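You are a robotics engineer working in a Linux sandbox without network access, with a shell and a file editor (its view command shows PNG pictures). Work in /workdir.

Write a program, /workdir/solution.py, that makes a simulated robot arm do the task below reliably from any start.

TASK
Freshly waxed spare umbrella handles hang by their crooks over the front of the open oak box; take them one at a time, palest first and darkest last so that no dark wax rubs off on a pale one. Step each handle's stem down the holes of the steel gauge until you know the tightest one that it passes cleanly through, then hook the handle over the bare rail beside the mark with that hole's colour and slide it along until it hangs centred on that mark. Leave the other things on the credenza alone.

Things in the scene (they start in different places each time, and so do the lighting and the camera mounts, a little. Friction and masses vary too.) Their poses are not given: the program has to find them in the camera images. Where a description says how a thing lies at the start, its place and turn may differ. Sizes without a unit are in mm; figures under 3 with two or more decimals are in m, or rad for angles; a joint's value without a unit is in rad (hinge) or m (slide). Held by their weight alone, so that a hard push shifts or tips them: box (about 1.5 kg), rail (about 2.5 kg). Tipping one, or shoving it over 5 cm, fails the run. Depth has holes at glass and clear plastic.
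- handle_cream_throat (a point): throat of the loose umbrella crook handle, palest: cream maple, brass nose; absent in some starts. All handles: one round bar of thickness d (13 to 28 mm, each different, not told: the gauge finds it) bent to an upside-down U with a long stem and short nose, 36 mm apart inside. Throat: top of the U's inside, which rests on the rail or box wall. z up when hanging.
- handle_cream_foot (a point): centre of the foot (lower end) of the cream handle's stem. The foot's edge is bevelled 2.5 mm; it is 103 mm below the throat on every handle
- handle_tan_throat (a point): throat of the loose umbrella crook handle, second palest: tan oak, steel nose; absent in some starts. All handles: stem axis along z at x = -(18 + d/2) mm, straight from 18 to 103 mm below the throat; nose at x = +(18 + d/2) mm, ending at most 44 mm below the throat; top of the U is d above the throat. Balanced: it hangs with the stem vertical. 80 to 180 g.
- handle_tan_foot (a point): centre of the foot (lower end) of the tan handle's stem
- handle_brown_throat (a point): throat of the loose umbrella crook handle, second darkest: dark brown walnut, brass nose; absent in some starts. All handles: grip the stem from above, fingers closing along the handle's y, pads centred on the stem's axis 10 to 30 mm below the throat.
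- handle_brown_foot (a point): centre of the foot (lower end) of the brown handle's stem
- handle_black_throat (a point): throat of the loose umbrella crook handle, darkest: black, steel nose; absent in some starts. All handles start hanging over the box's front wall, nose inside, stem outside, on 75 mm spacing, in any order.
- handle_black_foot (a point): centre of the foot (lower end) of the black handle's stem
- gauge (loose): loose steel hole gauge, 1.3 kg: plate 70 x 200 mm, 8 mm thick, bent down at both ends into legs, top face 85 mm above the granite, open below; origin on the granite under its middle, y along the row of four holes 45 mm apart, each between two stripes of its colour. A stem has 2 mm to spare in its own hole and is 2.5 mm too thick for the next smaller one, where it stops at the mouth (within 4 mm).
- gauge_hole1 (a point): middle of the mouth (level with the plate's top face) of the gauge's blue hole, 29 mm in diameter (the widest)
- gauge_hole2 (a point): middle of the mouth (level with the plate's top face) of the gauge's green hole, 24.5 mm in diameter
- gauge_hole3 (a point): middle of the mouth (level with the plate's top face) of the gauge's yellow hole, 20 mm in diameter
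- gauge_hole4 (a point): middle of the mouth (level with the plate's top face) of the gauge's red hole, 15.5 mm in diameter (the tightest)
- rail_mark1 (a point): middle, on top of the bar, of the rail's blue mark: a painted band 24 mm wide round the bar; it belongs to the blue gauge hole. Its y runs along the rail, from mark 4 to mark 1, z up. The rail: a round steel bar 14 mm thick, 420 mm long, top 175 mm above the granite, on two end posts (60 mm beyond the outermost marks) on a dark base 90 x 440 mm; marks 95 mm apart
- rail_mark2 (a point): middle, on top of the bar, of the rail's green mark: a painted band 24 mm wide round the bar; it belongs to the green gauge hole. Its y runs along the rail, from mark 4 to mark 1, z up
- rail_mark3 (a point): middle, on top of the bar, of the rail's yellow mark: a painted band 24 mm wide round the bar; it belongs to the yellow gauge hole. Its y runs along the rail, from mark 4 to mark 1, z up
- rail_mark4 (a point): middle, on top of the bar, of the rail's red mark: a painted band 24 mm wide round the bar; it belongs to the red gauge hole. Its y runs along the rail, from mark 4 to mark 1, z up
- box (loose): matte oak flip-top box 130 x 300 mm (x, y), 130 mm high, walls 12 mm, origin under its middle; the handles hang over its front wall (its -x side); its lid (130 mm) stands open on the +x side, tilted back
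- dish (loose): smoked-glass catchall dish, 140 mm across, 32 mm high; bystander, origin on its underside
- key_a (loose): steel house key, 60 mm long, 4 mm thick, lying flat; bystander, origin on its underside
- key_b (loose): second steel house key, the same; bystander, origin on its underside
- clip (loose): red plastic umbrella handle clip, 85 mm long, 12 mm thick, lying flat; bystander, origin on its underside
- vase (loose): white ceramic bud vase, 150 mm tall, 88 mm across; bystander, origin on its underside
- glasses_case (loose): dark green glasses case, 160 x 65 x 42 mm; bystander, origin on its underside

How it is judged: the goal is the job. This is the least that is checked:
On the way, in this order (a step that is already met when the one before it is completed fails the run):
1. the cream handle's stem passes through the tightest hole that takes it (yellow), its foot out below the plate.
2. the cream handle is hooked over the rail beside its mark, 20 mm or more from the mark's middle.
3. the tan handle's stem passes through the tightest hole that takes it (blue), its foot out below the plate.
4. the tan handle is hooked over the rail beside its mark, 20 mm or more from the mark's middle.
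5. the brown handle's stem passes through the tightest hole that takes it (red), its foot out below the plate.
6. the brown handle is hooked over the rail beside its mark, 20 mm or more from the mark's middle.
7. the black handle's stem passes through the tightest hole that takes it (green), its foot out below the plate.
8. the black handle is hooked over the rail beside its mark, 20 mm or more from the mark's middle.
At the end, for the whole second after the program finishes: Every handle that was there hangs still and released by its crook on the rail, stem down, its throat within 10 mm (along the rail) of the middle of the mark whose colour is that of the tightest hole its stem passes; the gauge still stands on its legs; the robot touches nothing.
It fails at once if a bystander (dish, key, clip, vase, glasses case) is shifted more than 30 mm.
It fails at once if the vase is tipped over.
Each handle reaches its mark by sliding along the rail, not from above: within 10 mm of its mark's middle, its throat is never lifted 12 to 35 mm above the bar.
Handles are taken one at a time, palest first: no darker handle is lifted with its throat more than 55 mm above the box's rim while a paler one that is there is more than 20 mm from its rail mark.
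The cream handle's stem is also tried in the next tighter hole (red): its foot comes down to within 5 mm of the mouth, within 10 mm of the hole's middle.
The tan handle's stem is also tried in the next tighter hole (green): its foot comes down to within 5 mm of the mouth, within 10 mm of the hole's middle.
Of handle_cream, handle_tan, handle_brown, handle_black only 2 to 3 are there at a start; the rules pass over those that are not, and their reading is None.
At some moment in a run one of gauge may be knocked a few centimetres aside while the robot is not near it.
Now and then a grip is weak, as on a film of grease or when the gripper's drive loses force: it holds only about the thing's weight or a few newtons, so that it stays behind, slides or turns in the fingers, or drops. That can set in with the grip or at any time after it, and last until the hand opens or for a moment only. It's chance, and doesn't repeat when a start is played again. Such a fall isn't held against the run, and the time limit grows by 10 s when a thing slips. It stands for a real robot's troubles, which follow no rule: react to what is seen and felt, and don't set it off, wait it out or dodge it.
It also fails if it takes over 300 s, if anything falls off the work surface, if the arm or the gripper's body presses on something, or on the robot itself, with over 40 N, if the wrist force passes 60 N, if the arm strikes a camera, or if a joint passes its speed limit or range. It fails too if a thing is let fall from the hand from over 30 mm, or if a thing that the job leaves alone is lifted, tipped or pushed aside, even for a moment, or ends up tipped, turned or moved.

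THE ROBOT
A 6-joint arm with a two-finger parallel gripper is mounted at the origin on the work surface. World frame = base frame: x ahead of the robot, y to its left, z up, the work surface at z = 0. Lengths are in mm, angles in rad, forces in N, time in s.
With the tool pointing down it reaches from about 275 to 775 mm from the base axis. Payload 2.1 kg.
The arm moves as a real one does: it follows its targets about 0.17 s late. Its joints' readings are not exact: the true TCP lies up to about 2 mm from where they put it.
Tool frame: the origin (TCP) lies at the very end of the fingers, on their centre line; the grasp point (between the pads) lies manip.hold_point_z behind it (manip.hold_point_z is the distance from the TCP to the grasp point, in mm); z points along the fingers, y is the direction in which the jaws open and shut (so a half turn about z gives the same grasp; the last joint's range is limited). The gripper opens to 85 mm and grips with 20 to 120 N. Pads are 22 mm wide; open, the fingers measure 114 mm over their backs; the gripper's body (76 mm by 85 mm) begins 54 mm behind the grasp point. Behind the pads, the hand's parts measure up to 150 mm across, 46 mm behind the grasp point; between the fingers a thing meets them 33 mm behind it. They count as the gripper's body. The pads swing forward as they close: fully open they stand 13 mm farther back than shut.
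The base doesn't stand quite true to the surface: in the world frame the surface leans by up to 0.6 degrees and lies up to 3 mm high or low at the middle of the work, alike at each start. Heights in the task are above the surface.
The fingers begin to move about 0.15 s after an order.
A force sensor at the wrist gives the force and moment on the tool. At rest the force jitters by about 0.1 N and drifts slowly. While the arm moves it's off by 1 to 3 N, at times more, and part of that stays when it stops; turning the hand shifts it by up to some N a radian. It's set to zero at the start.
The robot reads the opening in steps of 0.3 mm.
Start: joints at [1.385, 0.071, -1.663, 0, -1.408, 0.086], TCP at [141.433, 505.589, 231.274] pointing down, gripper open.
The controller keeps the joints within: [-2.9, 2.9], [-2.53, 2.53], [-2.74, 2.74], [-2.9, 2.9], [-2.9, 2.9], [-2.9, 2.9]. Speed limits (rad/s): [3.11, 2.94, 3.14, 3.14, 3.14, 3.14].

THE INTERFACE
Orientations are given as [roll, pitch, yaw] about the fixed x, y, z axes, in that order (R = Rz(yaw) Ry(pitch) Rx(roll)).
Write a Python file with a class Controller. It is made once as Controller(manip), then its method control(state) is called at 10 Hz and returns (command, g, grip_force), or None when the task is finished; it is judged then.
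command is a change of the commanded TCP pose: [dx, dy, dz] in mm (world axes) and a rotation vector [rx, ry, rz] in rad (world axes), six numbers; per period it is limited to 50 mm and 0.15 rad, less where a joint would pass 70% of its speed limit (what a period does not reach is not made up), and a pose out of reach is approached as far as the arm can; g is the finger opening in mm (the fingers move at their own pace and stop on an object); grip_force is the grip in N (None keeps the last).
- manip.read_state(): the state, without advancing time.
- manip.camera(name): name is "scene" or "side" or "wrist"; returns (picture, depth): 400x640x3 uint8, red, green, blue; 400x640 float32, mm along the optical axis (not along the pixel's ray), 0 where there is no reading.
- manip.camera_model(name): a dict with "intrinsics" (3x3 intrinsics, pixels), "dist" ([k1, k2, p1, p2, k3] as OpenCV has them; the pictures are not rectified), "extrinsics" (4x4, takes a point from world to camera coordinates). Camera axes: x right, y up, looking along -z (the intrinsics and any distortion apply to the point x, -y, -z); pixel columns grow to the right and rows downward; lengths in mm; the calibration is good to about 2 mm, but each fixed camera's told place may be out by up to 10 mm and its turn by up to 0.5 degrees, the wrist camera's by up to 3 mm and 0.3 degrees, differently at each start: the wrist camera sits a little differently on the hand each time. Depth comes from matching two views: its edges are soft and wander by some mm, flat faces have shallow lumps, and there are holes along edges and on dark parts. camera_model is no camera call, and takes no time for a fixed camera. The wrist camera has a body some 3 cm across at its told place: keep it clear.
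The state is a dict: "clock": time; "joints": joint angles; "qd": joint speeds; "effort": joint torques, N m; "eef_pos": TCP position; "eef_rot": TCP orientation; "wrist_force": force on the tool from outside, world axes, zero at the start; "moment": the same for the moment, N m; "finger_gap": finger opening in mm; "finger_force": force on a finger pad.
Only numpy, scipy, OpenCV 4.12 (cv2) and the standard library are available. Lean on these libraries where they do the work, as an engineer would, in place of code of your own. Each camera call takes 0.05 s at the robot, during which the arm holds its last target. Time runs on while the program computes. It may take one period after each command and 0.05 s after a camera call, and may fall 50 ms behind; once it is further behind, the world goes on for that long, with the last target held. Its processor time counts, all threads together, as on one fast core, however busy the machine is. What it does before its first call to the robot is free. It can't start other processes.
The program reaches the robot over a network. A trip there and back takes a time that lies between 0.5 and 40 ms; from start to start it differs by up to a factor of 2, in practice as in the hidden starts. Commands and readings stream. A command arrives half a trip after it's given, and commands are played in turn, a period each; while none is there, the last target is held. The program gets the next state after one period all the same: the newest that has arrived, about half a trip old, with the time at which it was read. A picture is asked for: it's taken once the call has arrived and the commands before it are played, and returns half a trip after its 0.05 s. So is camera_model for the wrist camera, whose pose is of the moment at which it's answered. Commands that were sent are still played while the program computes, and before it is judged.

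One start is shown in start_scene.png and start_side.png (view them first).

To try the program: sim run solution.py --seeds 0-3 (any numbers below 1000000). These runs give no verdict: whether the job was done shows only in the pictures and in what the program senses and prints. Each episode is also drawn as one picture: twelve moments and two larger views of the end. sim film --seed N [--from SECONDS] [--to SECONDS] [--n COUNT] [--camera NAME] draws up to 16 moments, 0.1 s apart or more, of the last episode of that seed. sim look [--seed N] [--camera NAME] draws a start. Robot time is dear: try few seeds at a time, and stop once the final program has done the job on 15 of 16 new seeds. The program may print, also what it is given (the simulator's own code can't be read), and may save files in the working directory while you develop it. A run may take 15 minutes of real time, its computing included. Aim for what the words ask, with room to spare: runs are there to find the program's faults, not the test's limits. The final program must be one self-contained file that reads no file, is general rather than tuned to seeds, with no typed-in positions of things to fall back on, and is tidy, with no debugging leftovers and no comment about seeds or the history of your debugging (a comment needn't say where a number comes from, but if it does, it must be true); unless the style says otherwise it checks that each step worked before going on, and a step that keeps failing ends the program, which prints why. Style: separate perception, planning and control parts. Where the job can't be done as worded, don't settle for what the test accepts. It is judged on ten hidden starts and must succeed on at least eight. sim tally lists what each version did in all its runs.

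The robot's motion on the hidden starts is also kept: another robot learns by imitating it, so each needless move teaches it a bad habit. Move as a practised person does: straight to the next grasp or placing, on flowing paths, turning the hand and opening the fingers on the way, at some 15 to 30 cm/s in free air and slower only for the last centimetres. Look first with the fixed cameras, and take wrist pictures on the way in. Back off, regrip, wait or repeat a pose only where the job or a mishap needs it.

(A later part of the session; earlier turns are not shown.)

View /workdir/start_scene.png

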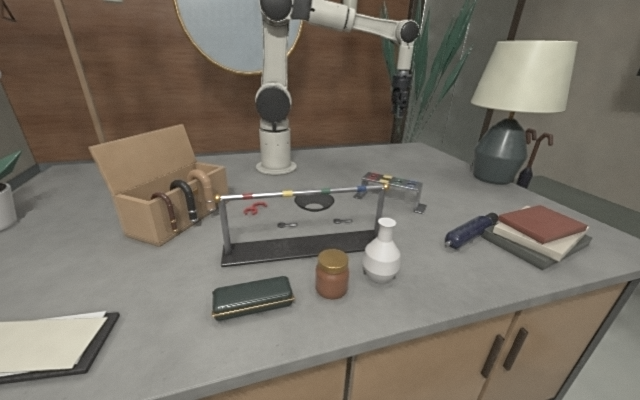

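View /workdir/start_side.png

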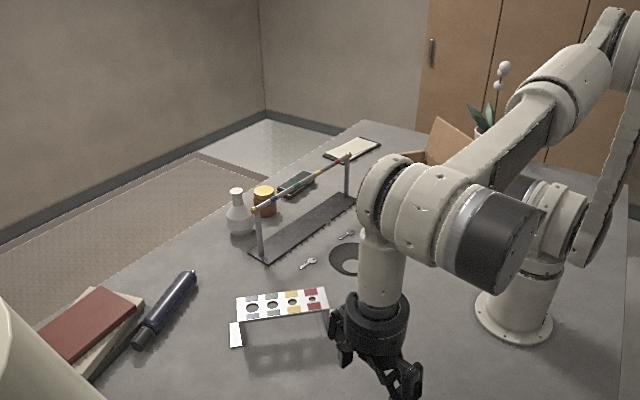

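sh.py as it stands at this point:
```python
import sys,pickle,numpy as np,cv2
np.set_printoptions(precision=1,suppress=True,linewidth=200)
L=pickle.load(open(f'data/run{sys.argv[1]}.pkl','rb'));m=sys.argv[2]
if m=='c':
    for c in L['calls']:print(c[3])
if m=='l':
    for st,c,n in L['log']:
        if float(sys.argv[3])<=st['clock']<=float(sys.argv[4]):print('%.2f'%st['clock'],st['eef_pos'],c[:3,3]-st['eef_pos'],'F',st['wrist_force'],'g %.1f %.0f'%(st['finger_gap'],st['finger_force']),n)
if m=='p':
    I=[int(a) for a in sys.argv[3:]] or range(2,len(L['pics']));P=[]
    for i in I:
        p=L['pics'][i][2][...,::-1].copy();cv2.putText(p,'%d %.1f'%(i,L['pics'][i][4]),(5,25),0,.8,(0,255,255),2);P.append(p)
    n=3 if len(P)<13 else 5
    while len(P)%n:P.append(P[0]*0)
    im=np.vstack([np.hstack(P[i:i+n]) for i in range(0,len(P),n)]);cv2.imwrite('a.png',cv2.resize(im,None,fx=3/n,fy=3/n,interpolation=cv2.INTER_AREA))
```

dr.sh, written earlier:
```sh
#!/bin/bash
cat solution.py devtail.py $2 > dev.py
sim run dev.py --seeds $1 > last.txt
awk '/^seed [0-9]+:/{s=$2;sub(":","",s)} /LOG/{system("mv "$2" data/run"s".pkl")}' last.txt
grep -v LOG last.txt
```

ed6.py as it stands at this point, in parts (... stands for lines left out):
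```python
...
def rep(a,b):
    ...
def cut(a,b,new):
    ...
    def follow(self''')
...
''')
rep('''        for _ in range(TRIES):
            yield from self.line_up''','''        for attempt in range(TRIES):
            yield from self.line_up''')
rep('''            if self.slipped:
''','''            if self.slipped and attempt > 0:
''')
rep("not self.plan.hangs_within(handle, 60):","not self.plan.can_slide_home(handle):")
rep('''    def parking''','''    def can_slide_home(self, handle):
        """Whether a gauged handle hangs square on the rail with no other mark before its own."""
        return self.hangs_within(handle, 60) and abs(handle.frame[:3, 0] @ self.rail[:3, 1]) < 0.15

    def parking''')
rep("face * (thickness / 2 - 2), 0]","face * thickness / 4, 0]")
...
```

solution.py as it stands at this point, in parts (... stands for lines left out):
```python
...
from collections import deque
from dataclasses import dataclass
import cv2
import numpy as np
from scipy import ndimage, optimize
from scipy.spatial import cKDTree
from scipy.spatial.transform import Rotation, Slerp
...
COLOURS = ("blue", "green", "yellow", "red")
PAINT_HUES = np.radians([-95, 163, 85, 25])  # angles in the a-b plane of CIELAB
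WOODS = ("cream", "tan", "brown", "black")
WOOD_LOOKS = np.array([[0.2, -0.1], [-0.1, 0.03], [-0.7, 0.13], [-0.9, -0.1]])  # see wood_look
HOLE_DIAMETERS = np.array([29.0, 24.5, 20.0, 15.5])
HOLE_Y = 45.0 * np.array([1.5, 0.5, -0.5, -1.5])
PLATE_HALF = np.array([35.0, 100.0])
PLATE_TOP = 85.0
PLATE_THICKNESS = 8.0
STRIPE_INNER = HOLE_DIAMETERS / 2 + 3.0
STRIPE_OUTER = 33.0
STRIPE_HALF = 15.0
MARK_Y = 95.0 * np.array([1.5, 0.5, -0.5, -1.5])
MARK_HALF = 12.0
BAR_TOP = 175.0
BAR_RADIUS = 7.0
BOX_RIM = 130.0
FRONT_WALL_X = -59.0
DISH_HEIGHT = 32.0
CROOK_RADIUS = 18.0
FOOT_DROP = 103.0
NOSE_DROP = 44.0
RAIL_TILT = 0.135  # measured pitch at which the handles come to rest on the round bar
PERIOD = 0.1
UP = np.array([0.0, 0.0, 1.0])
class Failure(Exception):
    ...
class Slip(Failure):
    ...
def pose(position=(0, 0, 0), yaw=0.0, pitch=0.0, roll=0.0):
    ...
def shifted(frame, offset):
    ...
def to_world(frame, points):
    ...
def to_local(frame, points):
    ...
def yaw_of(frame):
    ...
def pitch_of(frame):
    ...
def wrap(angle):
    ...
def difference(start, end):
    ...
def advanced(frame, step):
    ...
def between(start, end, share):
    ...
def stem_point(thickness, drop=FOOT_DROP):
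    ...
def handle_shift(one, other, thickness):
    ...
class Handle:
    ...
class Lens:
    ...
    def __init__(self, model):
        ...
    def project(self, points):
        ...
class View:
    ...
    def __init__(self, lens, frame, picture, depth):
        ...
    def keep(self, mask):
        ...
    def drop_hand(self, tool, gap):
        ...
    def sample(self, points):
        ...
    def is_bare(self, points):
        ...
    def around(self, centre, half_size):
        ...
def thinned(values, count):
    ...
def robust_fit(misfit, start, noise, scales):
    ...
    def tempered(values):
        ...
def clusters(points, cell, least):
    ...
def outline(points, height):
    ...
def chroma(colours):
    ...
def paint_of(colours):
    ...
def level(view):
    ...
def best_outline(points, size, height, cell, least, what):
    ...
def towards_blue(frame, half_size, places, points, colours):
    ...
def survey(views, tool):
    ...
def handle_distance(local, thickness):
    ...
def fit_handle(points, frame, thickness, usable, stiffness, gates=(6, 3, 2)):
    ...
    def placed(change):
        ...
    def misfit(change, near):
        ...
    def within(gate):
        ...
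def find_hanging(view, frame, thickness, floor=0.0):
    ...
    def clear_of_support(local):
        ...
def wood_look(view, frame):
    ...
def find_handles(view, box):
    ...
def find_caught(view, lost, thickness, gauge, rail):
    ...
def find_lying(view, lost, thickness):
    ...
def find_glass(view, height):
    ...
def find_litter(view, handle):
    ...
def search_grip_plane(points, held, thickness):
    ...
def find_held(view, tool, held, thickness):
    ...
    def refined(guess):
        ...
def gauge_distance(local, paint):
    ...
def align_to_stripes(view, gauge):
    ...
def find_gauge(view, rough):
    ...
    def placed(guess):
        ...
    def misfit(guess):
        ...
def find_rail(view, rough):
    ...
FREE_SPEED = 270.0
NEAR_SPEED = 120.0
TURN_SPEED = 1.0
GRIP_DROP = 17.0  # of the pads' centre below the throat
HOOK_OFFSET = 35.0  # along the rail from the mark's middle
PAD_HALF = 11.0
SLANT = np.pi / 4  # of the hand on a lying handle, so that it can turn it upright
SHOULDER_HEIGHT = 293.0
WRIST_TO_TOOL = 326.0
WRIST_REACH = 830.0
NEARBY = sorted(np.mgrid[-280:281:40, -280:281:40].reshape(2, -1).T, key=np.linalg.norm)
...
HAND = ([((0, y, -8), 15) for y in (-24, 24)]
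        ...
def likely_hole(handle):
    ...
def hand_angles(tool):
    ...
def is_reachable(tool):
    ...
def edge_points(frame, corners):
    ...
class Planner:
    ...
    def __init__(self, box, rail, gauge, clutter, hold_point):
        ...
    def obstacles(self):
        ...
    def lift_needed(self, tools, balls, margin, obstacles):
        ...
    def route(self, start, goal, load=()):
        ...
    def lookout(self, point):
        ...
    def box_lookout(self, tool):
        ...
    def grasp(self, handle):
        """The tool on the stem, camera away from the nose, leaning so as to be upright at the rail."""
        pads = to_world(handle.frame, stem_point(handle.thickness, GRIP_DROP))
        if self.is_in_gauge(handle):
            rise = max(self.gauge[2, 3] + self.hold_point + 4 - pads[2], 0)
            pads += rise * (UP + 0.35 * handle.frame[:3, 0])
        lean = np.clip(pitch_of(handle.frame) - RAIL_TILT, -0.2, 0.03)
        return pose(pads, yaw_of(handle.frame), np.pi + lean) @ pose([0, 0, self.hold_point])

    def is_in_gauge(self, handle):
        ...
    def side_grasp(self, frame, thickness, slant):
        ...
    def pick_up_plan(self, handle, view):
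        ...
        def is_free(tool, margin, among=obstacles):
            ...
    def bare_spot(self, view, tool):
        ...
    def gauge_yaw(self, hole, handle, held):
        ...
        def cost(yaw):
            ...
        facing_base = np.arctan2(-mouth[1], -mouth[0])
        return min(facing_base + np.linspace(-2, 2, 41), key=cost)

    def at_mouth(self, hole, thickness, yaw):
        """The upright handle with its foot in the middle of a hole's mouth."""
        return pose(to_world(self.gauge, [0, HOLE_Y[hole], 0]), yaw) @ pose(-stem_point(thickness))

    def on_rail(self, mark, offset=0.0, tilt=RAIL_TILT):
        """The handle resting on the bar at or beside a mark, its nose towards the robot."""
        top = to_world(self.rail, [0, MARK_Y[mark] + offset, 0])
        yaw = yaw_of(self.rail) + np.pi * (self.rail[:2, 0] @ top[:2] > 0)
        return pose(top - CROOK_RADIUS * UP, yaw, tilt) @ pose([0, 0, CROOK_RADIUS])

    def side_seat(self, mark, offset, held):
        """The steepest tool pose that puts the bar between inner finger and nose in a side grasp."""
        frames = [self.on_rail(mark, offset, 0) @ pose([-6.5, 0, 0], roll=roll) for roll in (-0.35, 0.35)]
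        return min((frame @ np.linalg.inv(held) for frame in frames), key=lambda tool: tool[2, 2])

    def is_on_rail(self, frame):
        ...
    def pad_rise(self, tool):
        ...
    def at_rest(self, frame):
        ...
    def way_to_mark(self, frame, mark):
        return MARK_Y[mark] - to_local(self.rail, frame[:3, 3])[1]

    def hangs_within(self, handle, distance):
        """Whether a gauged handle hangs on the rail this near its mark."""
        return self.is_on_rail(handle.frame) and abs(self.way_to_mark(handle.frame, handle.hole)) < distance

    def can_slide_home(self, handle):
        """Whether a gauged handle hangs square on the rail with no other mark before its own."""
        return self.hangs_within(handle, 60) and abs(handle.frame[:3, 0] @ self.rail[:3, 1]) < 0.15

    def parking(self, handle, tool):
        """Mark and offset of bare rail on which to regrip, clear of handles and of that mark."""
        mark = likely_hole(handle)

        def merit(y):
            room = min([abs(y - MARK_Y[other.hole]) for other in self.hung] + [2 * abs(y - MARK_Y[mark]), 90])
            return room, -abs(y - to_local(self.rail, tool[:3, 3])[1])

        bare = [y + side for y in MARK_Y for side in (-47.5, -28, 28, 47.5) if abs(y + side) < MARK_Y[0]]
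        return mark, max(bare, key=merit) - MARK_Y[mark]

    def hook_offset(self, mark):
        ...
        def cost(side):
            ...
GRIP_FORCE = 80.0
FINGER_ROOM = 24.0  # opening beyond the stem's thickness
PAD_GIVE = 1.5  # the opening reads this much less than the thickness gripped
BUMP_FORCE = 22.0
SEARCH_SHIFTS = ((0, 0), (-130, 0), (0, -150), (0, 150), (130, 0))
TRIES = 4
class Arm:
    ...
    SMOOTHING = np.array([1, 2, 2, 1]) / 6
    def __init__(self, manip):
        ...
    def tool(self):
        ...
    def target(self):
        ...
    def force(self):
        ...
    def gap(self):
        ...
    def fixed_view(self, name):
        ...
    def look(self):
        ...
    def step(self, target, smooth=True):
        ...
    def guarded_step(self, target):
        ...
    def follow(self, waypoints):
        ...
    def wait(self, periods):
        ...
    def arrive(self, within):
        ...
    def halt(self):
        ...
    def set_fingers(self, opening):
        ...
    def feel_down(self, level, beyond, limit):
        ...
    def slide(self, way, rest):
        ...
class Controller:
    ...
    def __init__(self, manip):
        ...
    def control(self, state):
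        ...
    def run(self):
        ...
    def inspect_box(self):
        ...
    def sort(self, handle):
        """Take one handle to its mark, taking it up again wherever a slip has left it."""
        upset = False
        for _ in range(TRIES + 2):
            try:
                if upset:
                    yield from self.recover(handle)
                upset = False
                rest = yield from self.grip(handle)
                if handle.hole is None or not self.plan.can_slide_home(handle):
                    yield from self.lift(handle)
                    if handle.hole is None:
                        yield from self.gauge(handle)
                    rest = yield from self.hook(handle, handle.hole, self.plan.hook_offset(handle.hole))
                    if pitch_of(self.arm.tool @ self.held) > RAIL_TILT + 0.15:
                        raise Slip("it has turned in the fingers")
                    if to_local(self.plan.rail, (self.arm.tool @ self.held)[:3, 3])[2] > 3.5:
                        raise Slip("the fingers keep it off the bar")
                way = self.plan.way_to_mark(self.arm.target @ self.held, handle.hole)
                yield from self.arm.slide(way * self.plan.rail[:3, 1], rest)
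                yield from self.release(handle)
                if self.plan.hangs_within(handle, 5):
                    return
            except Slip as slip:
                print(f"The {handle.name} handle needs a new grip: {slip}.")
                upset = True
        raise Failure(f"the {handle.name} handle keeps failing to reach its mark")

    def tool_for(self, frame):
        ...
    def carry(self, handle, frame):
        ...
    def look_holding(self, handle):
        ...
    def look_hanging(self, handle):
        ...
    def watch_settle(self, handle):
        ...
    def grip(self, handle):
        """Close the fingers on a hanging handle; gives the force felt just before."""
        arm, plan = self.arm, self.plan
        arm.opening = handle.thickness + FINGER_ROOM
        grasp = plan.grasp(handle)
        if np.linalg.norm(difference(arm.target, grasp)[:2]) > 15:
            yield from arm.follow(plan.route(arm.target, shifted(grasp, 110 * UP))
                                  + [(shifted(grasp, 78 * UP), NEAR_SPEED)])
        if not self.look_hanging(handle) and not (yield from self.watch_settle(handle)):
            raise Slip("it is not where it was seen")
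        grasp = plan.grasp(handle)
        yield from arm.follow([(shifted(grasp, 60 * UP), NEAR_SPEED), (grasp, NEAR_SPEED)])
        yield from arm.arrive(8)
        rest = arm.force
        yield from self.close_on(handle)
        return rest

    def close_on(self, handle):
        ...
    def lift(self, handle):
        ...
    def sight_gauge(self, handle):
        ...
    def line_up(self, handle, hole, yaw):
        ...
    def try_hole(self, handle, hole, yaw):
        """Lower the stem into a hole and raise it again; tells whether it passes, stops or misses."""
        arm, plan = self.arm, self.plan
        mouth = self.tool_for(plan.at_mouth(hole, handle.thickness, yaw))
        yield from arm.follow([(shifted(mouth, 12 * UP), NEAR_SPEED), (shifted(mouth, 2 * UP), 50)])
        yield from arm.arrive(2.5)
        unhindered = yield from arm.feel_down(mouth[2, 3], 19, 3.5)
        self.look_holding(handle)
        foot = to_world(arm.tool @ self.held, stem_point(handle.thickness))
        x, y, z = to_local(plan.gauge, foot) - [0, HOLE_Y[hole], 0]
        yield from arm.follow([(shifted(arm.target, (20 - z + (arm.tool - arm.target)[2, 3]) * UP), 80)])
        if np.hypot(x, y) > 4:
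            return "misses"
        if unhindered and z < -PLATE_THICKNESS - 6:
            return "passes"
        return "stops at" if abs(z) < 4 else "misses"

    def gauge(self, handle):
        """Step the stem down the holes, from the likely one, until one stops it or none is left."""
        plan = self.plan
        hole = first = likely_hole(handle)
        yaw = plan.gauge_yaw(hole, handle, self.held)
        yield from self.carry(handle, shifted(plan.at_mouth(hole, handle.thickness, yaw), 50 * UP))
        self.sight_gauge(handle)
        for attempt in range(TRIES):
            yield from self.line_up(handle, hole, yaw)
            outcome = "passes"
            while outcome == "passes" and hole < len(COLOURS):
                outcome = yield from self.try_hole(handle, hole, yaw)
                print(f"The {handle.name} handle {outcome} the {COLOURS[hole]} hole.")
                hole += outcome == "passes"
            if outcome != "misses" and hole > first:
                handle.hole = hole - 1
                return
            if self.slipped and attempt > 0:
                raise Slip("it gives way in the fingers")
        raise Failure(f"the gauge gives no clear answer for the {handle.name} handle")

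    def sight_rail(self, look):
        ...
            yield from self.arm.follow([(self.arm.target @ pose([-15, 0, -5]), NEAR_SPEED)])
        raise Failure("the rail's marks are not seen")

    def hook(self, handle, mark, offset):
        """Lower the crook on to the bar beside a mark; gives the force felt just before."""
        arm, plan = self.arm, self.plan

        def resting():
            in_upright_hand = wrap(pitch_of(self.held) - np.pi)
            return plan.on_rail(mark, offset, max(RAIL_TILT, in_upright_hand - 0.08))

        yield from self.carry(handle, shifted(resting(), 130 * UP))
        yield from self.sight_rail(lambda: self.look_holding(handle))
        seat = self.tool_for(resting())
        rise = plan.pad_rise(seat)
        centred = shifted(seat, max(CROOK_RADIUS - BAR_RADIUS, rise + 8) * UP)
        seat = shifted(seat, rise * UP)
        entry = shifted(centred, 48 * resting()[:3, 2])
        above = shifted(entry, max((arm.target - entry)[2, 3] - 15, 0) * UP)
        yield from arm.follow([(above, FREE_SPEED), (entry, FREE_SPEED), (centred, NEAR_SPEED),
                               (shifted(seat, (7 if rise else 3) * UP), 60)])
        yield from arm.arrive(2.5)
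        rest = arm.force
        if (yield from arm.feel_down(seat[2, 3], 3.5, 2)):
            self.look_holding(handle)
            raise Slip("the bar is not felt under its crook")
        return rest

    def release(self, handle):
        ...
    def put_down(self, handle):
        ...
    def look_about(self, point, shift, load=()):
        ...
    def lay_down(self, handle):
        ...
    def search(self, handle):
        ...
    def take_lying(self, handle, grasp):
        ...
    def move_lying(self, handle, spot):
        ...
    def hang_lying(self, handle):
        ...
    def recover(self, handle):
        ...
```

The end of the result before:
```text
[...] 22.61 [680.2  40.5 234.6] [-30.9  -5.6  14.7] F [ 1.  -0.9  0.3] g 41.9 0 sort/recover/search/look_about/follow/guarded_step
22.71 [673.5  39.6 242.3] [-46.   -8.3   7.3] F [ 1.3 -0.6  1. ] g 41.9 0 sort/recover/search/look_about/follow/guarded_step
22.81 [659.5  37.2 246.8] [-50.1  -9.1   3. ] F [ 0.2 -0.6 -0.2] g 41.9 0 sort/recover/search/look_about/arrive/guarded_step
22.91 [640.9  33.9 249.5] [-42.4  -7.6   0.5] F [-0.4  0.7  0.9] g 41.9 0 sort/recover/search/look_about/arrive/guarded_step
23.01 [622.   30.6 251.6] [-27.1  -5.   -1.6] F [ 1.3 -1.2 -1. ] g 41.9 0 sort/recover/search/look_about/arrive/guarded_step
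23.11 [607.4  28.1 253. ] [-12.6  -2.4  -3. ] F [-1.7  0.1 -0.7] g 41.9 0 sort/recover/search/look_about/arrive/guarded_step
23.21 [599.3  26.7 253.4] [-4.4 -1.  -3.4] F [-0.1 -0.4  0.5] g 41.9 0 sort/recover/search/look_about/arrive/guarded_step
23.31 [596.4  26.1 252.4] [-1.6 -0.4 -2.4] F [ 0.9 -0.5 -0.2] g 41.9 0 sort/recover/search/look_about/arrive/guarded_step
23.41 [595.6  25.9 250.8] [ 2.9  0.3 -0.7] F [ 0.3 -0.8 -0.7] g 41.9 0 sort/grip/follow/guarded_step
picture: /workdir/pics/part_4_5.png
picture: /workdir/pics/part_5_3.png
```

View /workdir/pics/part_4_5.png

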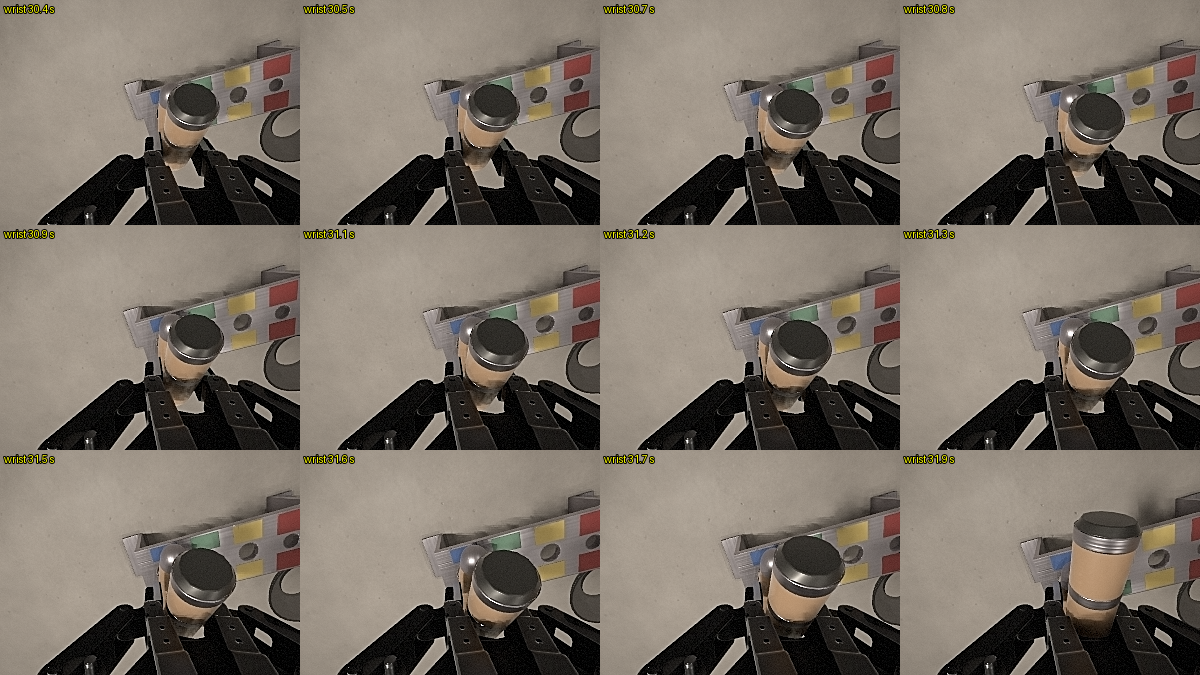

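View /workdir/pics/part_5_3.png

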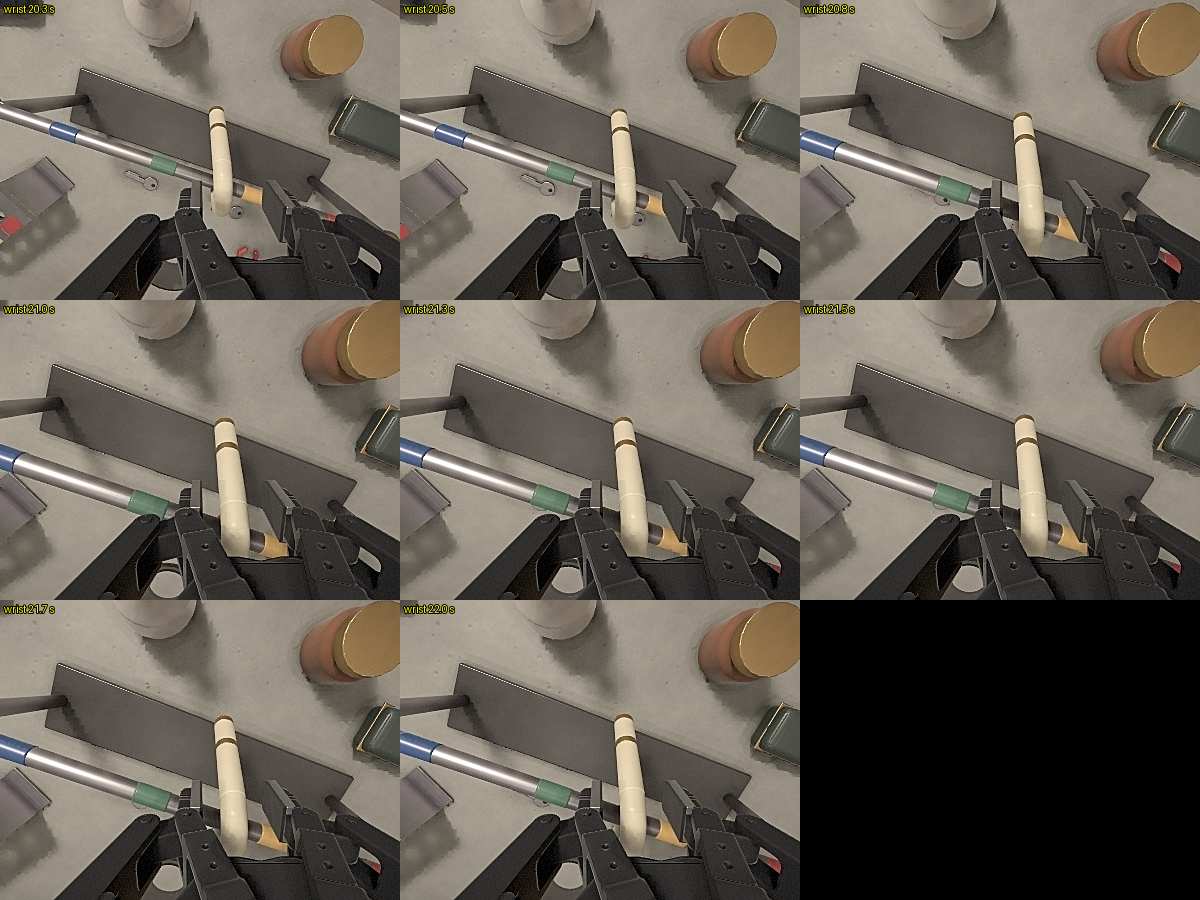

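```bash
cd /workdir; cat edh.py - > ed9.py <<'E'
cut("        unhindered = yield from","        yield from arm.follow([(shifted(arm.target, (20 - z",'''        for depth in (4, 19):
            unhindered = yield from arm.feel_down(mouth[2, 3], depth, 3.5)
            self.look_holding(handle)
            foot = to_world(arm.tool @ self.held, stem_point(handle.thickness))
            x, y, z = to_local(plan.gauge, foot) - [0, HOLE_Y[hole], 0]
            if not unhindered or np.hypot(x, y) > 4 or z > -3:
                break
''')
rep('''[(shifted(arm.target, (20 - z + (arm.tool - arm.target)[2, 3]) * UP), 80)]''','''[(shifted(arm.target, (20 - min(z, 0) + (arm.tool - arm.target)[2, 3]) * UP), 80)]''')
rep('''            if self.slipped and attempt > 0:
''','''            if self.slipped > (0 if attempt else 30):
''')
cut("    def can_slide_home","    def parking",'''    def squared(self, handle):
        """The pose that a handle on the rail takes between fingers that close along the rail."""
        if not self.is_on_rail(handle.frame):
            return handle.frame
        pads = stem_point(handle.thickness, GRIP_DROP)
        return pose(to_world(handle.frame, pads), yaw_of(self.on_rail(0)), pitch_of(handle.frame)) @ pose(-pads)

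''')
rep("self.plan.can_slide_home(handle)","self.plan.hangs_within(handle, 60)")
rep('''            raise Slip("it is not where it was seen")
''','''            raise Slip("it is not where it was seen")
        handle.frame = plan.squared(handle)
''')
open('solution.py','w').write(s)
E
python3 ed9.py; cat > events.txt <<'E'
{3:[(0,'hook/follow',2,2.0,1),(1,'gauge/carry',10,1.56,2)],
 5:[(1,'try_hole/follow',1,1.47,999)]}
E
./dr.sh 3,5 inj.py; for s in 3 5; do echo == $s; python3 sh.py $s c| cut -c1-100 | tail -n +12|grep -v hanging; done
```

```text
seed 3: ran (44.19 s)
  peaks (forces smoothed over 0.04 s; joint_speed as a share of its limit): {'wrist_N': 10.01, 'joint_speed': 0.27}
  printed:
    The cream handle passes the yellow hole.
    The cream handle stops at the red hole.
    INJECT (0, 'hook/follow', 2, 2.0, 1) 16.7
    The cream handle needs a new grip: it left the fingers.
    The cream handle hangs 0.5 mm from the yellow mark's middle.
    INJECT (1, 'gauge/carry', 10, 1.56, 2) 28.6
    The black handle passes the green hole.
    The black handle stops at the yellow hole.
    The black handle hangs 1.3 mm from the green mark's middle.
seed 5: ran (106.67 s, 1.27 s of it while the program computed)
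  peaks (forces smoothed over 0.04 s; joint_speed as a share of its limit): {'wrist_N': 20.56, 'joint_speed': 0.37}
  printed:
    The cream handle passes the yellow hole.
    The cream handle stops at the red hole.
    The cream handle hangs 0.0 mm from the yellow mark's middle.
    INJECT (1, 'try_hole/follow', 1, 1.47, 999) 28.9
    The tan handle needs a new grip: it is not seen in the fingers.
    The tan handle passes the blue hole.
    The tan handle stops at the green hole.
    Stopped: the tan handle keeps failing to reach its mark.
seed 3 drawn, picture: /workdir/pics/film_38_3.png
seed 5 drawn, picture: /workdir/pics/film_38_5.png
2 run
== 3
11.7 #8 find_held 20ms [-29.    0.4 -30.3 179.5  -7.7 180. ]
14.5 #9 find_held 24ms [-29.    0.2 -30.5 179.8  -7.4 180. ]
16.6 #10 find_held 12ms [-28.8   0.3 -30.3 179.7  -7.3 180. ]
16.6 #10 find_rail 12ms [657.5  43.  176.3   0.5   0.    3.2]
19.4 #11 find_caught 20ms [ 656.1   26.3  175.2   -0.6    7.1 -150.5]
27.7 #15 find_held 31ms [ -31.2    0.2  -30.6  179.7   -7.  -180. ]
30.0 #16 find_held 16ms [ -31.     0.3  -30.4  179.5   -6.8 -180. ]
30.0 #16 find_gauge 44ms [393.  314.3  89.7   0.    0.   60.8]
30.9 #17 find_held 7ms [ -31.     0.1  -30.4  179.7   -6.8 -180. ]
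30.9 #17 find_gauge 28ms [392.5 314.9  89.5   0.    0.   60.8]
32.7 #18 find_held 16ms [ -31.2    0.4  -30.3  179.5   -7.1 -180. ]
33.3 #19 find_held 11ms [ -31.1    0.4  -30.5  179.3   -6.8 -180. ]
36.0 #20 find_held 20ms [ -31.2    0.3  -30.6  179.4   -6.9 -180. ]
38.0 #21 find_held 7ms [ -31.1    0.3  -30.5  179.5   -6.9 -179.9]
38.0 #21 find_rail 8ms [656.8  43.5 176.    0.5   0.    3.2]
== 5
12.3 #8 find_held 16ms [ -29.     0.5  -28.  -179.7  -10.7  180. ]
15.0 #9 find_held 19ms [ -28.7    0.5  -27.6 -179.6  -10.4  180. ]
17.2 #10 find_held 12ms [ -28.9    0.5  -27.8 -179.6  -10.6  180. ]
17.2 #10 find_rail 11ms [684.5 -47.2 173.8   0.3   0.    4.7]
24.9 #13 find_held 24ms [ -33.8    0.6  -30.6 -180.    -8.2 -180. ]
27.6 #14 find_held 12ms [ -33.9    0.7  -30.7 -180.    -8.2  180. ]
27.6 #14 find_gauge 43ms [448.3 222.5  86.8   0.    0.   33.6]
28.9 #15 find_held 20ms [-33.8   0.7 -30.6 179.9  -8.1 180. ]
28.9 #15 find_gauge 55ms [447.5 224.   86.7   0.    0.   33.6]
30.7 #16 find_held 84ms None
30.9 #17 find_held 92ms None
41.6 #19 find_caught 0ms None
41.6 #19 find_lying 590ms [199.8 390.8  18.3  90.1   1.1  16. ]
41.6 #19 find_glass 1ms (600, 3)
41.6 #19 find_litter 9ms (5.6, (3600, 3))
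56.1 #20 find_caught 0ms None
56.1 #20 find_lying 515ms [ 200.4  394.4   19.2   89.5   -0.4 -160.9]
56.1 #20 find_glass 0ms (600, 3)
56.1 #20 find_litter 11ms (5.5, (3600, 3))
63.6 #21 find_rail 12ms [683.4 -47.  173.6   0.3   0.    4.7]
80.1 #30 find_held 11ms [ -34.5    0.6  -30.3 -178.1   -8.8  179.9]
81.9 #31 find_held 16ms [ -34.3    0.5  -30.1 -177.8   -8.6  179.9]
81.9 #31 find_gauge 44ms [448.  224.1  86.8   0.    0.   33.6]
82.7 #32 find_held 16ms [ -34.3    0.5  -30.2 -177.8   -8.7  179.8]
82.7 #32 find_gauge 47ms [447.4 223.5  86.8   0.    0.   33.6]
84.5 #33 find_held 16ms [ -34.3    0.5  -30.3 -177.9   -8.7  179.7]
85.2 #34 find_held 20ms [ -34.7    0.7  -30.5 -178.2   -9.2  179.7]
87.7 #35 find_held 19ms [ -34.3    0.6  -30.1 -178.    -8.8  179.6]
89.6 #36 find_held 15ms [ -34.3    0.6  -30.3 -178.    -8.7  179.6]
89.6 #36 find_rail 8ms [683.4 -46.8 173.6   0.4  -0.    4.8]
```

```bash
cd /workdir; python3 sh.py 5 c | tail -14; python3 sh.py 5 l 36 40 | awk 'NR%2'; python3 sh.py 5 l 91 97 | awk 'NR%2'; python3 sh.py 5 p 16 18 19 36 37 38
```

View /workdir/a.png

```text
84.5 #33 find_held 16ms [ -34.3    0.5  -30.3 -177.9   -8.7  179.7]
85.2 #34 find_held 20ms [ -34.7    0.7  -30.5 -178.2   -9.2  179.7]
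87.7 #35 find_held 19ms [ -34.3    0.6  -30.1 -178.    -8.8  179.6]
89.6 #36 find_held 15ms [ -34.3    0.6  -30.3 -178.    -8.7  179.6]
89.6 #36 find_rail 8ms [683.4 -46.8 173.6   0.4  -0.    4.8]
93.6 #37 find_hanging 15ms ([ 670.4   85.1  173.8    0.9    5.4 -157.6], 26.8)
93.7 #38 find_hanging 16ms ([ 670.3   84.7  173.3   -0.     5.7 -156.9], 27.2)
96.5 #39 find_hanging 24ms ([ 669.4   86.5  174.1    2.2    8.8 -156.6], 27.1)
96.6 #40 find_hanging 12ms ([ 670.2   86.1  175.     1.     9.5 -156. ], 26.7)
99.3 #41 find_hanging 19ms ([ 668.5   86.3  173.5   -0.9   10.3 -152.7], 27.1)
99.4 #42 find_hanging 16ms ([ 668.6   86.   173.3    2.9   10.4 -150.5], 27.3)
102.4 #43 find_hanging 11ms ([ 668.8   83.   173.9    1.1   12.7 -148.5], 27.1)
102.4 #44 find_hanging 20ms ([ 669.4   82.5  174.9   -1.8   14.6 -148.5], 26.7)
105.3 #45 find_hanging 24ms ([ 668.8   82.1  174.3    8.2   14.9 -157.6], 26.7)
36.08 [238.7 366.9  86.2] [-0.1 -0.2 -2.1] F [ 0.5  0.4 -1.8] g 26.8 1 sort/recover/lay_down/feel_down
36.28 [238.7 366.9  84.8] [-0.1 -0.2 -2.1] F [ 0.5  0.1 -1.2] g 26.8 1 sort/recover/lay_down/feel_down
36.48 [238.7 366.9  83.4] [-0.1 -0.2 -2.1] F [ 0.8  0.1 -1.4] g 26.8 1 sort/recover/lay_down/feel_down
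36.68 [238.7 366.9  82. ] [-0.  -0.2 -2.1] F [ 0.3 -0.4 -1.5] g 26.8 1 sort/recover/lay_down/feel_down
36.88 [238.7 366.9  80.6] [-0.  -0.2 -2.1] F [-0.  -0.3 -1.5] g 26.8 1 sort/recover/lay_down/feel_down
37.08 [238.7 366.9  79.2] [-0.1 -0.2 -2.1] F [ 0.2 -0.2 -1.5] g 26.8 1 sort/recover/lay_down/feel_down
37.28 [238.7 366.9  77.8] [-0.1 -0.2 -2.1] F [ 0.  -0.5 -1. ] g 26.8 1 sort/recover/lay_down/feel_down
37.48 [238.7 366.9  76.4] [-0.  -0.2 -2.1] F [ 0.2 -0.5 -1.5] g 26.8 1 sort/recover/lay_down/feel_down
37.68 [238.7 366.9  75. ] [-0.1 -0.2 -2.1] F [ 0.1 -0.3 -1.1] g 26.8 1 sort/recover/lay_down/feel_down
37.88 [238.7 366.9  73.6] [-0.1 -0.2 -2.1] F [ 0.6 -0.1 -1.5] g 26.8 1 sort/recover/lay_down/feel_down
38.08 [238.7 366.9  72.2] [-0.1 -0.2 -2.1] F [ 0.4  0.1 -1.5] g 26.8 1 sort/recover/lay_down/feel_down
38.28 [238.7 366.9  70.8] [-0.1 -0.2 -2.1] F [ 0.2 -0.6 -1.4] g 26.8 1 sort/recover/lay_down/feel_down
38.48 [238.7 366.9  69.4] [-0.1 -0.2 -2.1] F [ 0.4 -0.5 -1.4] g 26.8 1 sort/recover/lay_down/feel_down
38.68 [238.7 366.9  68. ] [-0.  -0.2 -2.1] F [ 0.2 -0.5 -1.5] g 26.8 1 sort/recover/lay_down/feel_down
38.88 [238.7 366.9  66.6] [-0.1 -0.2 -2.1] F [ 0.1 -0.5 -1.7] g 26.8 1 sort/recover/lay_down/feel_down
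39.08 [238.7 366.9  65.2] [-0.1 -0.2 -2.1] F [ 0.3 -0.3 -1.2] g 26.8 1 sort/recover/lay_down/feel_down
39.28 [238.7 366.9  63.8] [-0.1 -0.2  0. ] F [ 0.1 -1.1  2.8] g 26.8 1 sort/recover/lay_down/feel_down
39.48 [238.8 367.1  63.5] [-0.2 -0.4  0.4] F [-0.1 -0.4  2.6] g 26.8 1 sort/recover/search/set_fingers
39.68 [238.6 366.8  63.5] [ 0.  -0.1  2.2] F [-0.2 -0.2  0.4] g 46.6 0 sort/recover/search/follow/guarded_step
39.88 [238.3 366.2  64.6] [ 0.3  0.5 16.4] F [ 0.2  0.5 -0.2] g 50.9 0 sort/recover/search/follow/guarded_step
91.03 [705.6  64.8 147.3] [-0.1 -0.2 -2.4] F [ 0.6 -0.5 -1.6] g 25.8 76 sort/hook/feel_down
91.23 [705.6  64.8 146. ] [-0.2 -0.2 -2.4] F [ 0.3 -0.1 -1.3] g 25.8 76 sort/hook/feel_down
91.43 [705.6  64.8 144.3] [-0.1 -0.3 -2.2] F [ 0.3  0.1 -1.3] g 25.8 76 sort/hook/feel_down
91.63 [705.5  64.8 143.6] [-0.2  0.8  0.3] F [-1.  -0.3  4.9] g 25.8 77 sort/slide
91.83 [705.5  64.9 143.6] [-0.8  8.4  0.5] F [-1.  -1.6  4.5] g 25.8 77 sort/slide
92.03 [704.8  70.2 143.6] [-1.1 14.9  0.7] F [-1.1 -2.2  2.3] g 25.8 77 sort/slide
92.23 [704.   81.7 144.1] [-1.1 13.6  0.3] F [-0.7 -1.1 -1.6] g 25.8 76 sort/slide
92.43 [703.2  92.8 144.6] [-0.7  6.7 -0.3] F [-0.6 -1.1 -1.5] g 25.8 76 sort/slide
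92.63 [702.7  98.7 144.5] [-0.2  0.8 -0.2] F [ 0.8 -0.5 -1. ] g 25.8 76 sort/release/set_fingers
92.83 [702.6  99.4 144.5] [-0.1  0.1 -0.2] F [ 0.3 -0.9  0.3] g 30.5 0 sort/release/set_fingers
93.03 [702.7  99.4 144.6] [-0.2 -0.   2.5] F [ 0.1 -0.4  0. ] g 51.3 0 sort/release/follow/guarded_step
93.23 [702.3  99.5 145.6] [ 0.2 -0.1 24.5] F [-0.  -0.5 -0.7] g 51.3 0 sort/release/follow/guarded_step
93.43 [702.3  99.6 162. ] [ 0.3 -0.2 42.5] F [ 0.6 -0.8 -0.6] g 51.3 0 sort/release/follow/guarded_step
93.75 [703.2  99.9 203.9] [-1.3 -0.9 16.1] F [0.1 0.5 0.4] g 51.3 0 sort/grip/follow/guarded_step
93.95 [702.5  99.3 216.7] [ -1.9  -1.3 -14.3] F [ 1.3 -0.6  1.1] g 51.3 0 sort/grip/follow/guarded_step
94.15 [701.6  98.7 209.8] [ -1.4  -1.  -29.7] F [ 1.1 -1.   0.3] g 51.3 0 sort/grip/follow/guarded_step
94.35 [700.2  98.2 186.8] [ -0.   -0.5 -29.1] F [ 2.  -0.9  0.1] g 51.3 0 sort/grip/follow/guarded_step
94.55 [700.2  97.8 165. ] [ -0.   -0.2 -22.2] F [ 0.5 -0.4  0.8] g 51.3 0 sort/grip/arrive/guarded_step
94.75 [700.   97.7 147.2] [ 0.2 -0.1 -6.3] F [-0.2 -0.8  0.5] g 51.3 0 sort/grip/close_on/set_fingers
94.95 [700.2  97.8 141.9] [-0.1 -0.1 -1. ] F [ 0.6 -0.3 -0.5] g 46.6 0 sort/grip/close_on/set_fingers
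95.15 [700.4  97.8 141.6] [-0.3 -0.2 -0.7] F [ 0.9 -0.4  1.7] g 25.8 77 sort/grip/close_on/set_fingers
95.35 [700.4  97.8 141.6] [-0.2 -0.2 -0.7] F [ 0.9 -0.4  2.5] g 25.8 77 sort/slide
95.55 [700.4  97.8 141.5] [-0.2 -0.2 -0.6] F [ 1.1 -0.2  3.2] g 25.8 78 sort/release/set_fingers
95.75 [700.3  97.8 141.2] [-0.1 -0.2 -0.4] F [ 0.7 -0.5 -0.1] g 30.5 0 sort/release/set_fingers
95.95 [699.9  97.7 140.5] [ 0.2 -0.1  3.4] F [ 0.7 -0.1  0.1] g 51.3 0 sort/release/follow/guarded_step
96.15 [699.4  97.6 140.9] [ 0.8  0.  26.3] F [ 0.9 -0.6 -0.8] g 51.3 0 sort/release/follow/guarded_step
96.35 [699.8  97.7 158.5] [ 0.4 -0.1 43.9] F [ 1.2 -0.1 -0.7] g 51.3 0 sort/release/follow/guarded_step
96.67 [700.9  97.9 201.9] [-0.2  0.3 17.1] F [ 0.9 -0.9  0.1] g 51.3 0 sort/grip/follow/guarded_step
96.88 [700.9  98.4 214.8] [  0.8   1.  -12.1] F [ 1.  -0.5  0.7] g 51.3 0 sort/grip/follow/guarded_step
```

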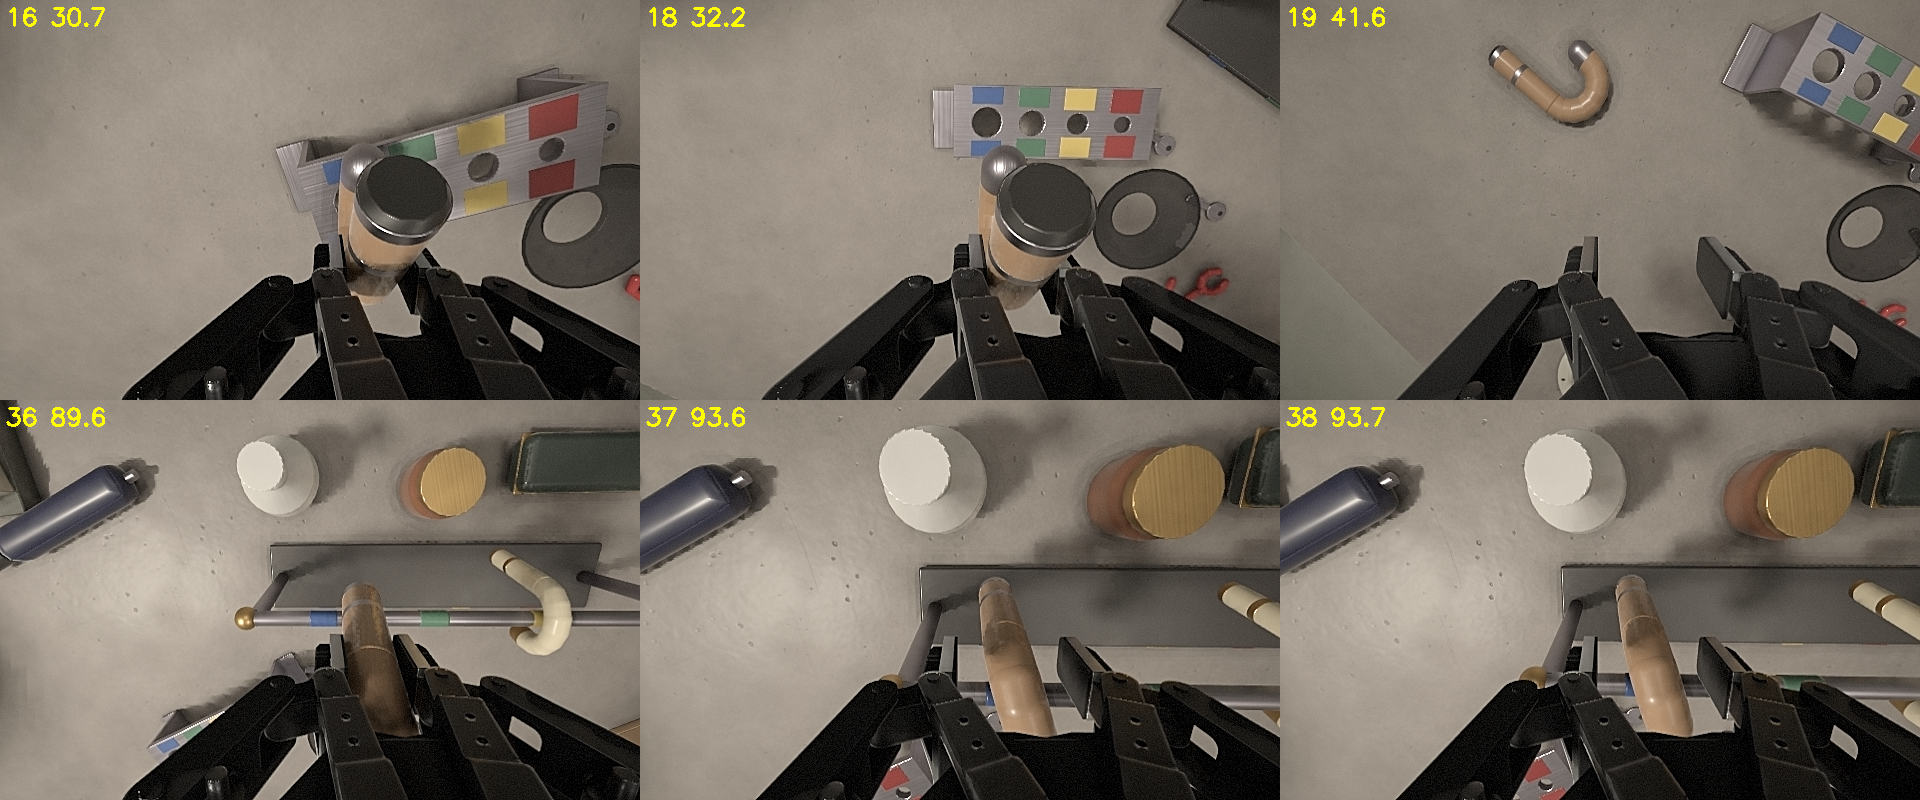

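```bash
cd /workdir; cat edh.py - > ed10.py <<'E'
cut("    def squared","    def parking","")
rep("        handle.frame = plan.squared(handle)\n","")
rep('''        return pose(pads, yaw_of(handle.frame), np.pi + lean)''','''        # On the rail the fingers must be square to the bar to pass it, however the handle hangs.
        yaw = yaw_of(self.on_rail(0) if self.is_on_rail(handle.frame) else handle.frame)
        return pose(pads, yaw, np.pi + lean)''')
rep("offset=0.0, tilt=RAIL_TILT):","offset=0.0, tilt=RAIL_TILT, skew=0.0):")
rep("UP, yaw, tilt)","UP, yaw + skew, tilt)")
rep('''    def side_seat''','''    def hooked(self, mark, offset, held):
        """The handle on the bar, as near to its resting pose as a square, upright hand can put it."""
        in_upright_hand = pose(pitch=np.pi) @ held
        tilt = max(RAIL_TILT, pitch_of(in_upright_hand) - 0.08)
        return self.on_rail(mark, offset, tilt, yaw_of(in_upright_hand))

    def side_seat''')
cut("\n        def resting():","        rise = plan.pad_rise",'''        yield from self.carry(handle, shifted(plan.hooked(mark, offset, self.held), 130 * UP))
        yield from self.sight_rail(lambda: self.look_holding(handle))
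        hooked = plan.hooked(mark, offset, self.held)
        seat = self.tool_for(hooked)
''')
rep("48 * resting()[:3, 2]","48 * hooked[:3, 2]")
open('solution.py','w').write(s)
E
python3 ed10.py; python3 - <<'E'
exec(open('h.py').read())
p=Planner(np.eye(4),pose([650,0,175]),pose([400,300,85]),np.zeros((0,3)),18.7)
h=Handle('a',p.on_rail(1,0,0.135,0.3),20);g=p.grasp(h);held=np.linalg.inv(g)@h.frame;k=p.hooked(1,0,held);print(_f((h.frame,k,g,k@np.linalg.inv(held))))
E
./dr.sh 5 inj.py; time sim run solution.py --seeds 100-107
```

```text
([ 647.7   46.8  174.8    0.     7.7 -162.8], [ 647.7   46.8  174.8    0.     7.7 -162.8], [676.4  55.7 143.1 180.    0.   -0. ], [676.4  55.7 143.1 180.    0.    0. ])
seed 5: ran (137.4 s, 1.34 s of it while the program computed)
  peaks (forces smoothed over 0.04 s; joint_speed as a share of its limit): {'wrist_N': 12.82, 'joint_speed': 0.39}
  printed:
    The cream handle passes the yellow hole.
    The cream handle stops at the red hole.
    The cream handle hangs 0.6 mm from the yellow mark's middle.
    INJECT (1, 'try_hole/follow', 1, 1.47, 999) 29.1
    The tan handle misses the blue hole.
    The tan handle needs a new grip: it gives way in the fingers.
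    The tan handle needs a new grip: it did not rise with the fingers.
    The tan handle needs a new grip: it has turned in the fingers.
    The tan handle needs a new grip: it has turned in the fingers.
    The tan handle needs a new grip: it has turned in the fingers.
    The tan handle needs a new grip: it has turned in the fingers.
    Stopped: the tan handle keeps failing to reach its mark.
seed 5 drawn, picture: /workdir/pics/film_39_5.png
1 run
seed 100: ran (60.38 s, 0.28 s of it while the program computed)
  peaks (forces smoothed over 0.04 s; joint_speed as a share of its limit): {'wrist_N': 7.7, 'joint_speed': 0.32}
  printed:
    The cream handle passes the yellow hole.
    The cream handle stops at the red hole.
    The cream handle hangs 0.3 mm from the yellow mark's middle.
    The tan handle passes the blue hole.
    The tan handle stops at the green hole.
    The tan handle hangs 0.5 mm from the blue mark's middle.
    The black handle passes the green hole.
    The black handle stops at the yellow hole.
    The black handle hangs 0.2 mm from the green mark's middle.
seed 101: ran (42.41 s, 0.07 s of it while the program computed)
  peaks (forces smoothed over 0.04 s; joint_speed as a share of its limit): {'wrist_N': 10.06, 'joint_speed': 0.32}
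  printed:
    The cream handle passes the yellow hole.
    The cream handle stops at the red hole.
    The cream handle hangs 1.1 mm from the yellow mark's middle.
    The brown handle passes the red hole.
    The brown handle hangs 1.5 mm from the red mark's middle.
seed 102: ran (40.16 s, 0.18 s of it while the program computed)
  peaks (forces smoothed over 0.04 s; joint_speed as a share of its limit): {'wrist_N': 6.49, 'joint_speed': 0.34}
  printed:
    The brown handle passes the red hole.
    The brown handle hangs 0.1 mm from the red mark's middle.
    The black handle passes the green hole.
    The black handle stops at the yellow hole.
    The black handle hangs 0.2 mm from the green mark's middle.
seed 103: ran (37.39 s, 0.14 s of it while the program computed)
  peaks (forces smoothed over 0.04 s; joint_speed as a share of its limit): {'wrist_N': 8.81, 'joint_speed': 0.37}
  printed:
    The cream handle passes the yellow hole.
    The cream handle stops at the red hole.
    The cream handle hangs 0.6 mm from the yellow mark's middle.
    The brown handle passes the red hole.
    The brown handle hangs 0.6 mm from the red mark's middle.
seed 104: ran (75.18 s, 0.18 s of it while the program computed)
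  peaks (forces smoothed over 0.04 s; joint_speed as a share of its limit): {'wrist_N': 19.04, 'joint_speed': 0.4}
  printed:
    The cream handle passes the yellow hole.
    The cream handle stops at the red hole.
    The cream handle hangs 0.1 mm from the yellow mark's middle.
    The tan handle passes the blue hole.
    The tan handle passes the green hole.
    The tan handle passes the yellow hole.
    The tan handle passes the red hole.
    The tan handle hangs 0.3 mm from the red mark's middle.
    The brown handle passes the red hole.
    The brown handle needs a new grip: the fingers keep it off the bar.
    The brown handle hangs 1.1 mm from the red mark's middle.
seed 105: ran (44.74 s, 0.07 s of it while the program computed)
  peaks (forces smoothed over 0.04 s; joint_speed as a share of its limit): {'wrist_N': 7.37, 'joint_speed': 0.35}
  printed:
    The cream handle passes the yellow hole.
    The cream handle stops at the red hole.
    The cream handle hangs 0.2 mm from the yellow mark's middle.
    The tan handle passes the blue hole.
    The tan handle stops at the green hole.
    The tan handle hangs 2.3 mm from the blue mark's middle.
seed 106: ran (41.17 s, 0.1 s of it while the program computed)
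  peaks (forces smoothed over 0.04 s; joint_speed as a share of its limit): {'wrist_N': 7.16, 'joint_speed': 0.37}
  printed:
    The cream handle passes the yellow hole.
    The cream handle stops at the red hole.
    The cream handle hangs 0.6 mm from the yellow mark's middle.
    The tan handle passes the blue hole.
    The tan handle stops at the green hole.
    The tan handle hangs 0.1 mm from the blue mark's middle.
seed 107: ran (43.72 s, 0.15 s of it while the program computed)
  peaks (forces smoothed over 0.04 s; joint_speed as a share of its limit): {'wrist_N': 8.38, 'joint_speed': 0.38}
  printed:
    The cream handle passes the yellow hole.
    The cream handle stops at the red hole.
    The cream handle hangs 0.6 mm from the yellow mark's middle.
    The tan handle passes the blue hole.
    The tan handle stops at the green hole.
    The tan handle hangs 0.2 mm from the blue mark's middle.
seed 100 drawn, picture: /workdir/pics/film_47_100.png
seed 101 drawn, picture: /workdir/pics/film_47_101.png
seed 102 drawn, picture: /workdir/pics/film_47_102.png
seed 103 drawn, picture: /workdir/pics/film_47_103.png
seed 104 drawn, picture: /workdir/pics/film_47_104.png
seed 105 drawn, picture: /workdir/pics/film_47_105.png
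seed 106 drawn, picture: /workdir/pics/film_47_106.png
seed 107 drawn, picture: /workdir/pics/film_47_107.png
8 run

real	3m18.483s
user	0m0.036s
sys	0m0.004s
```

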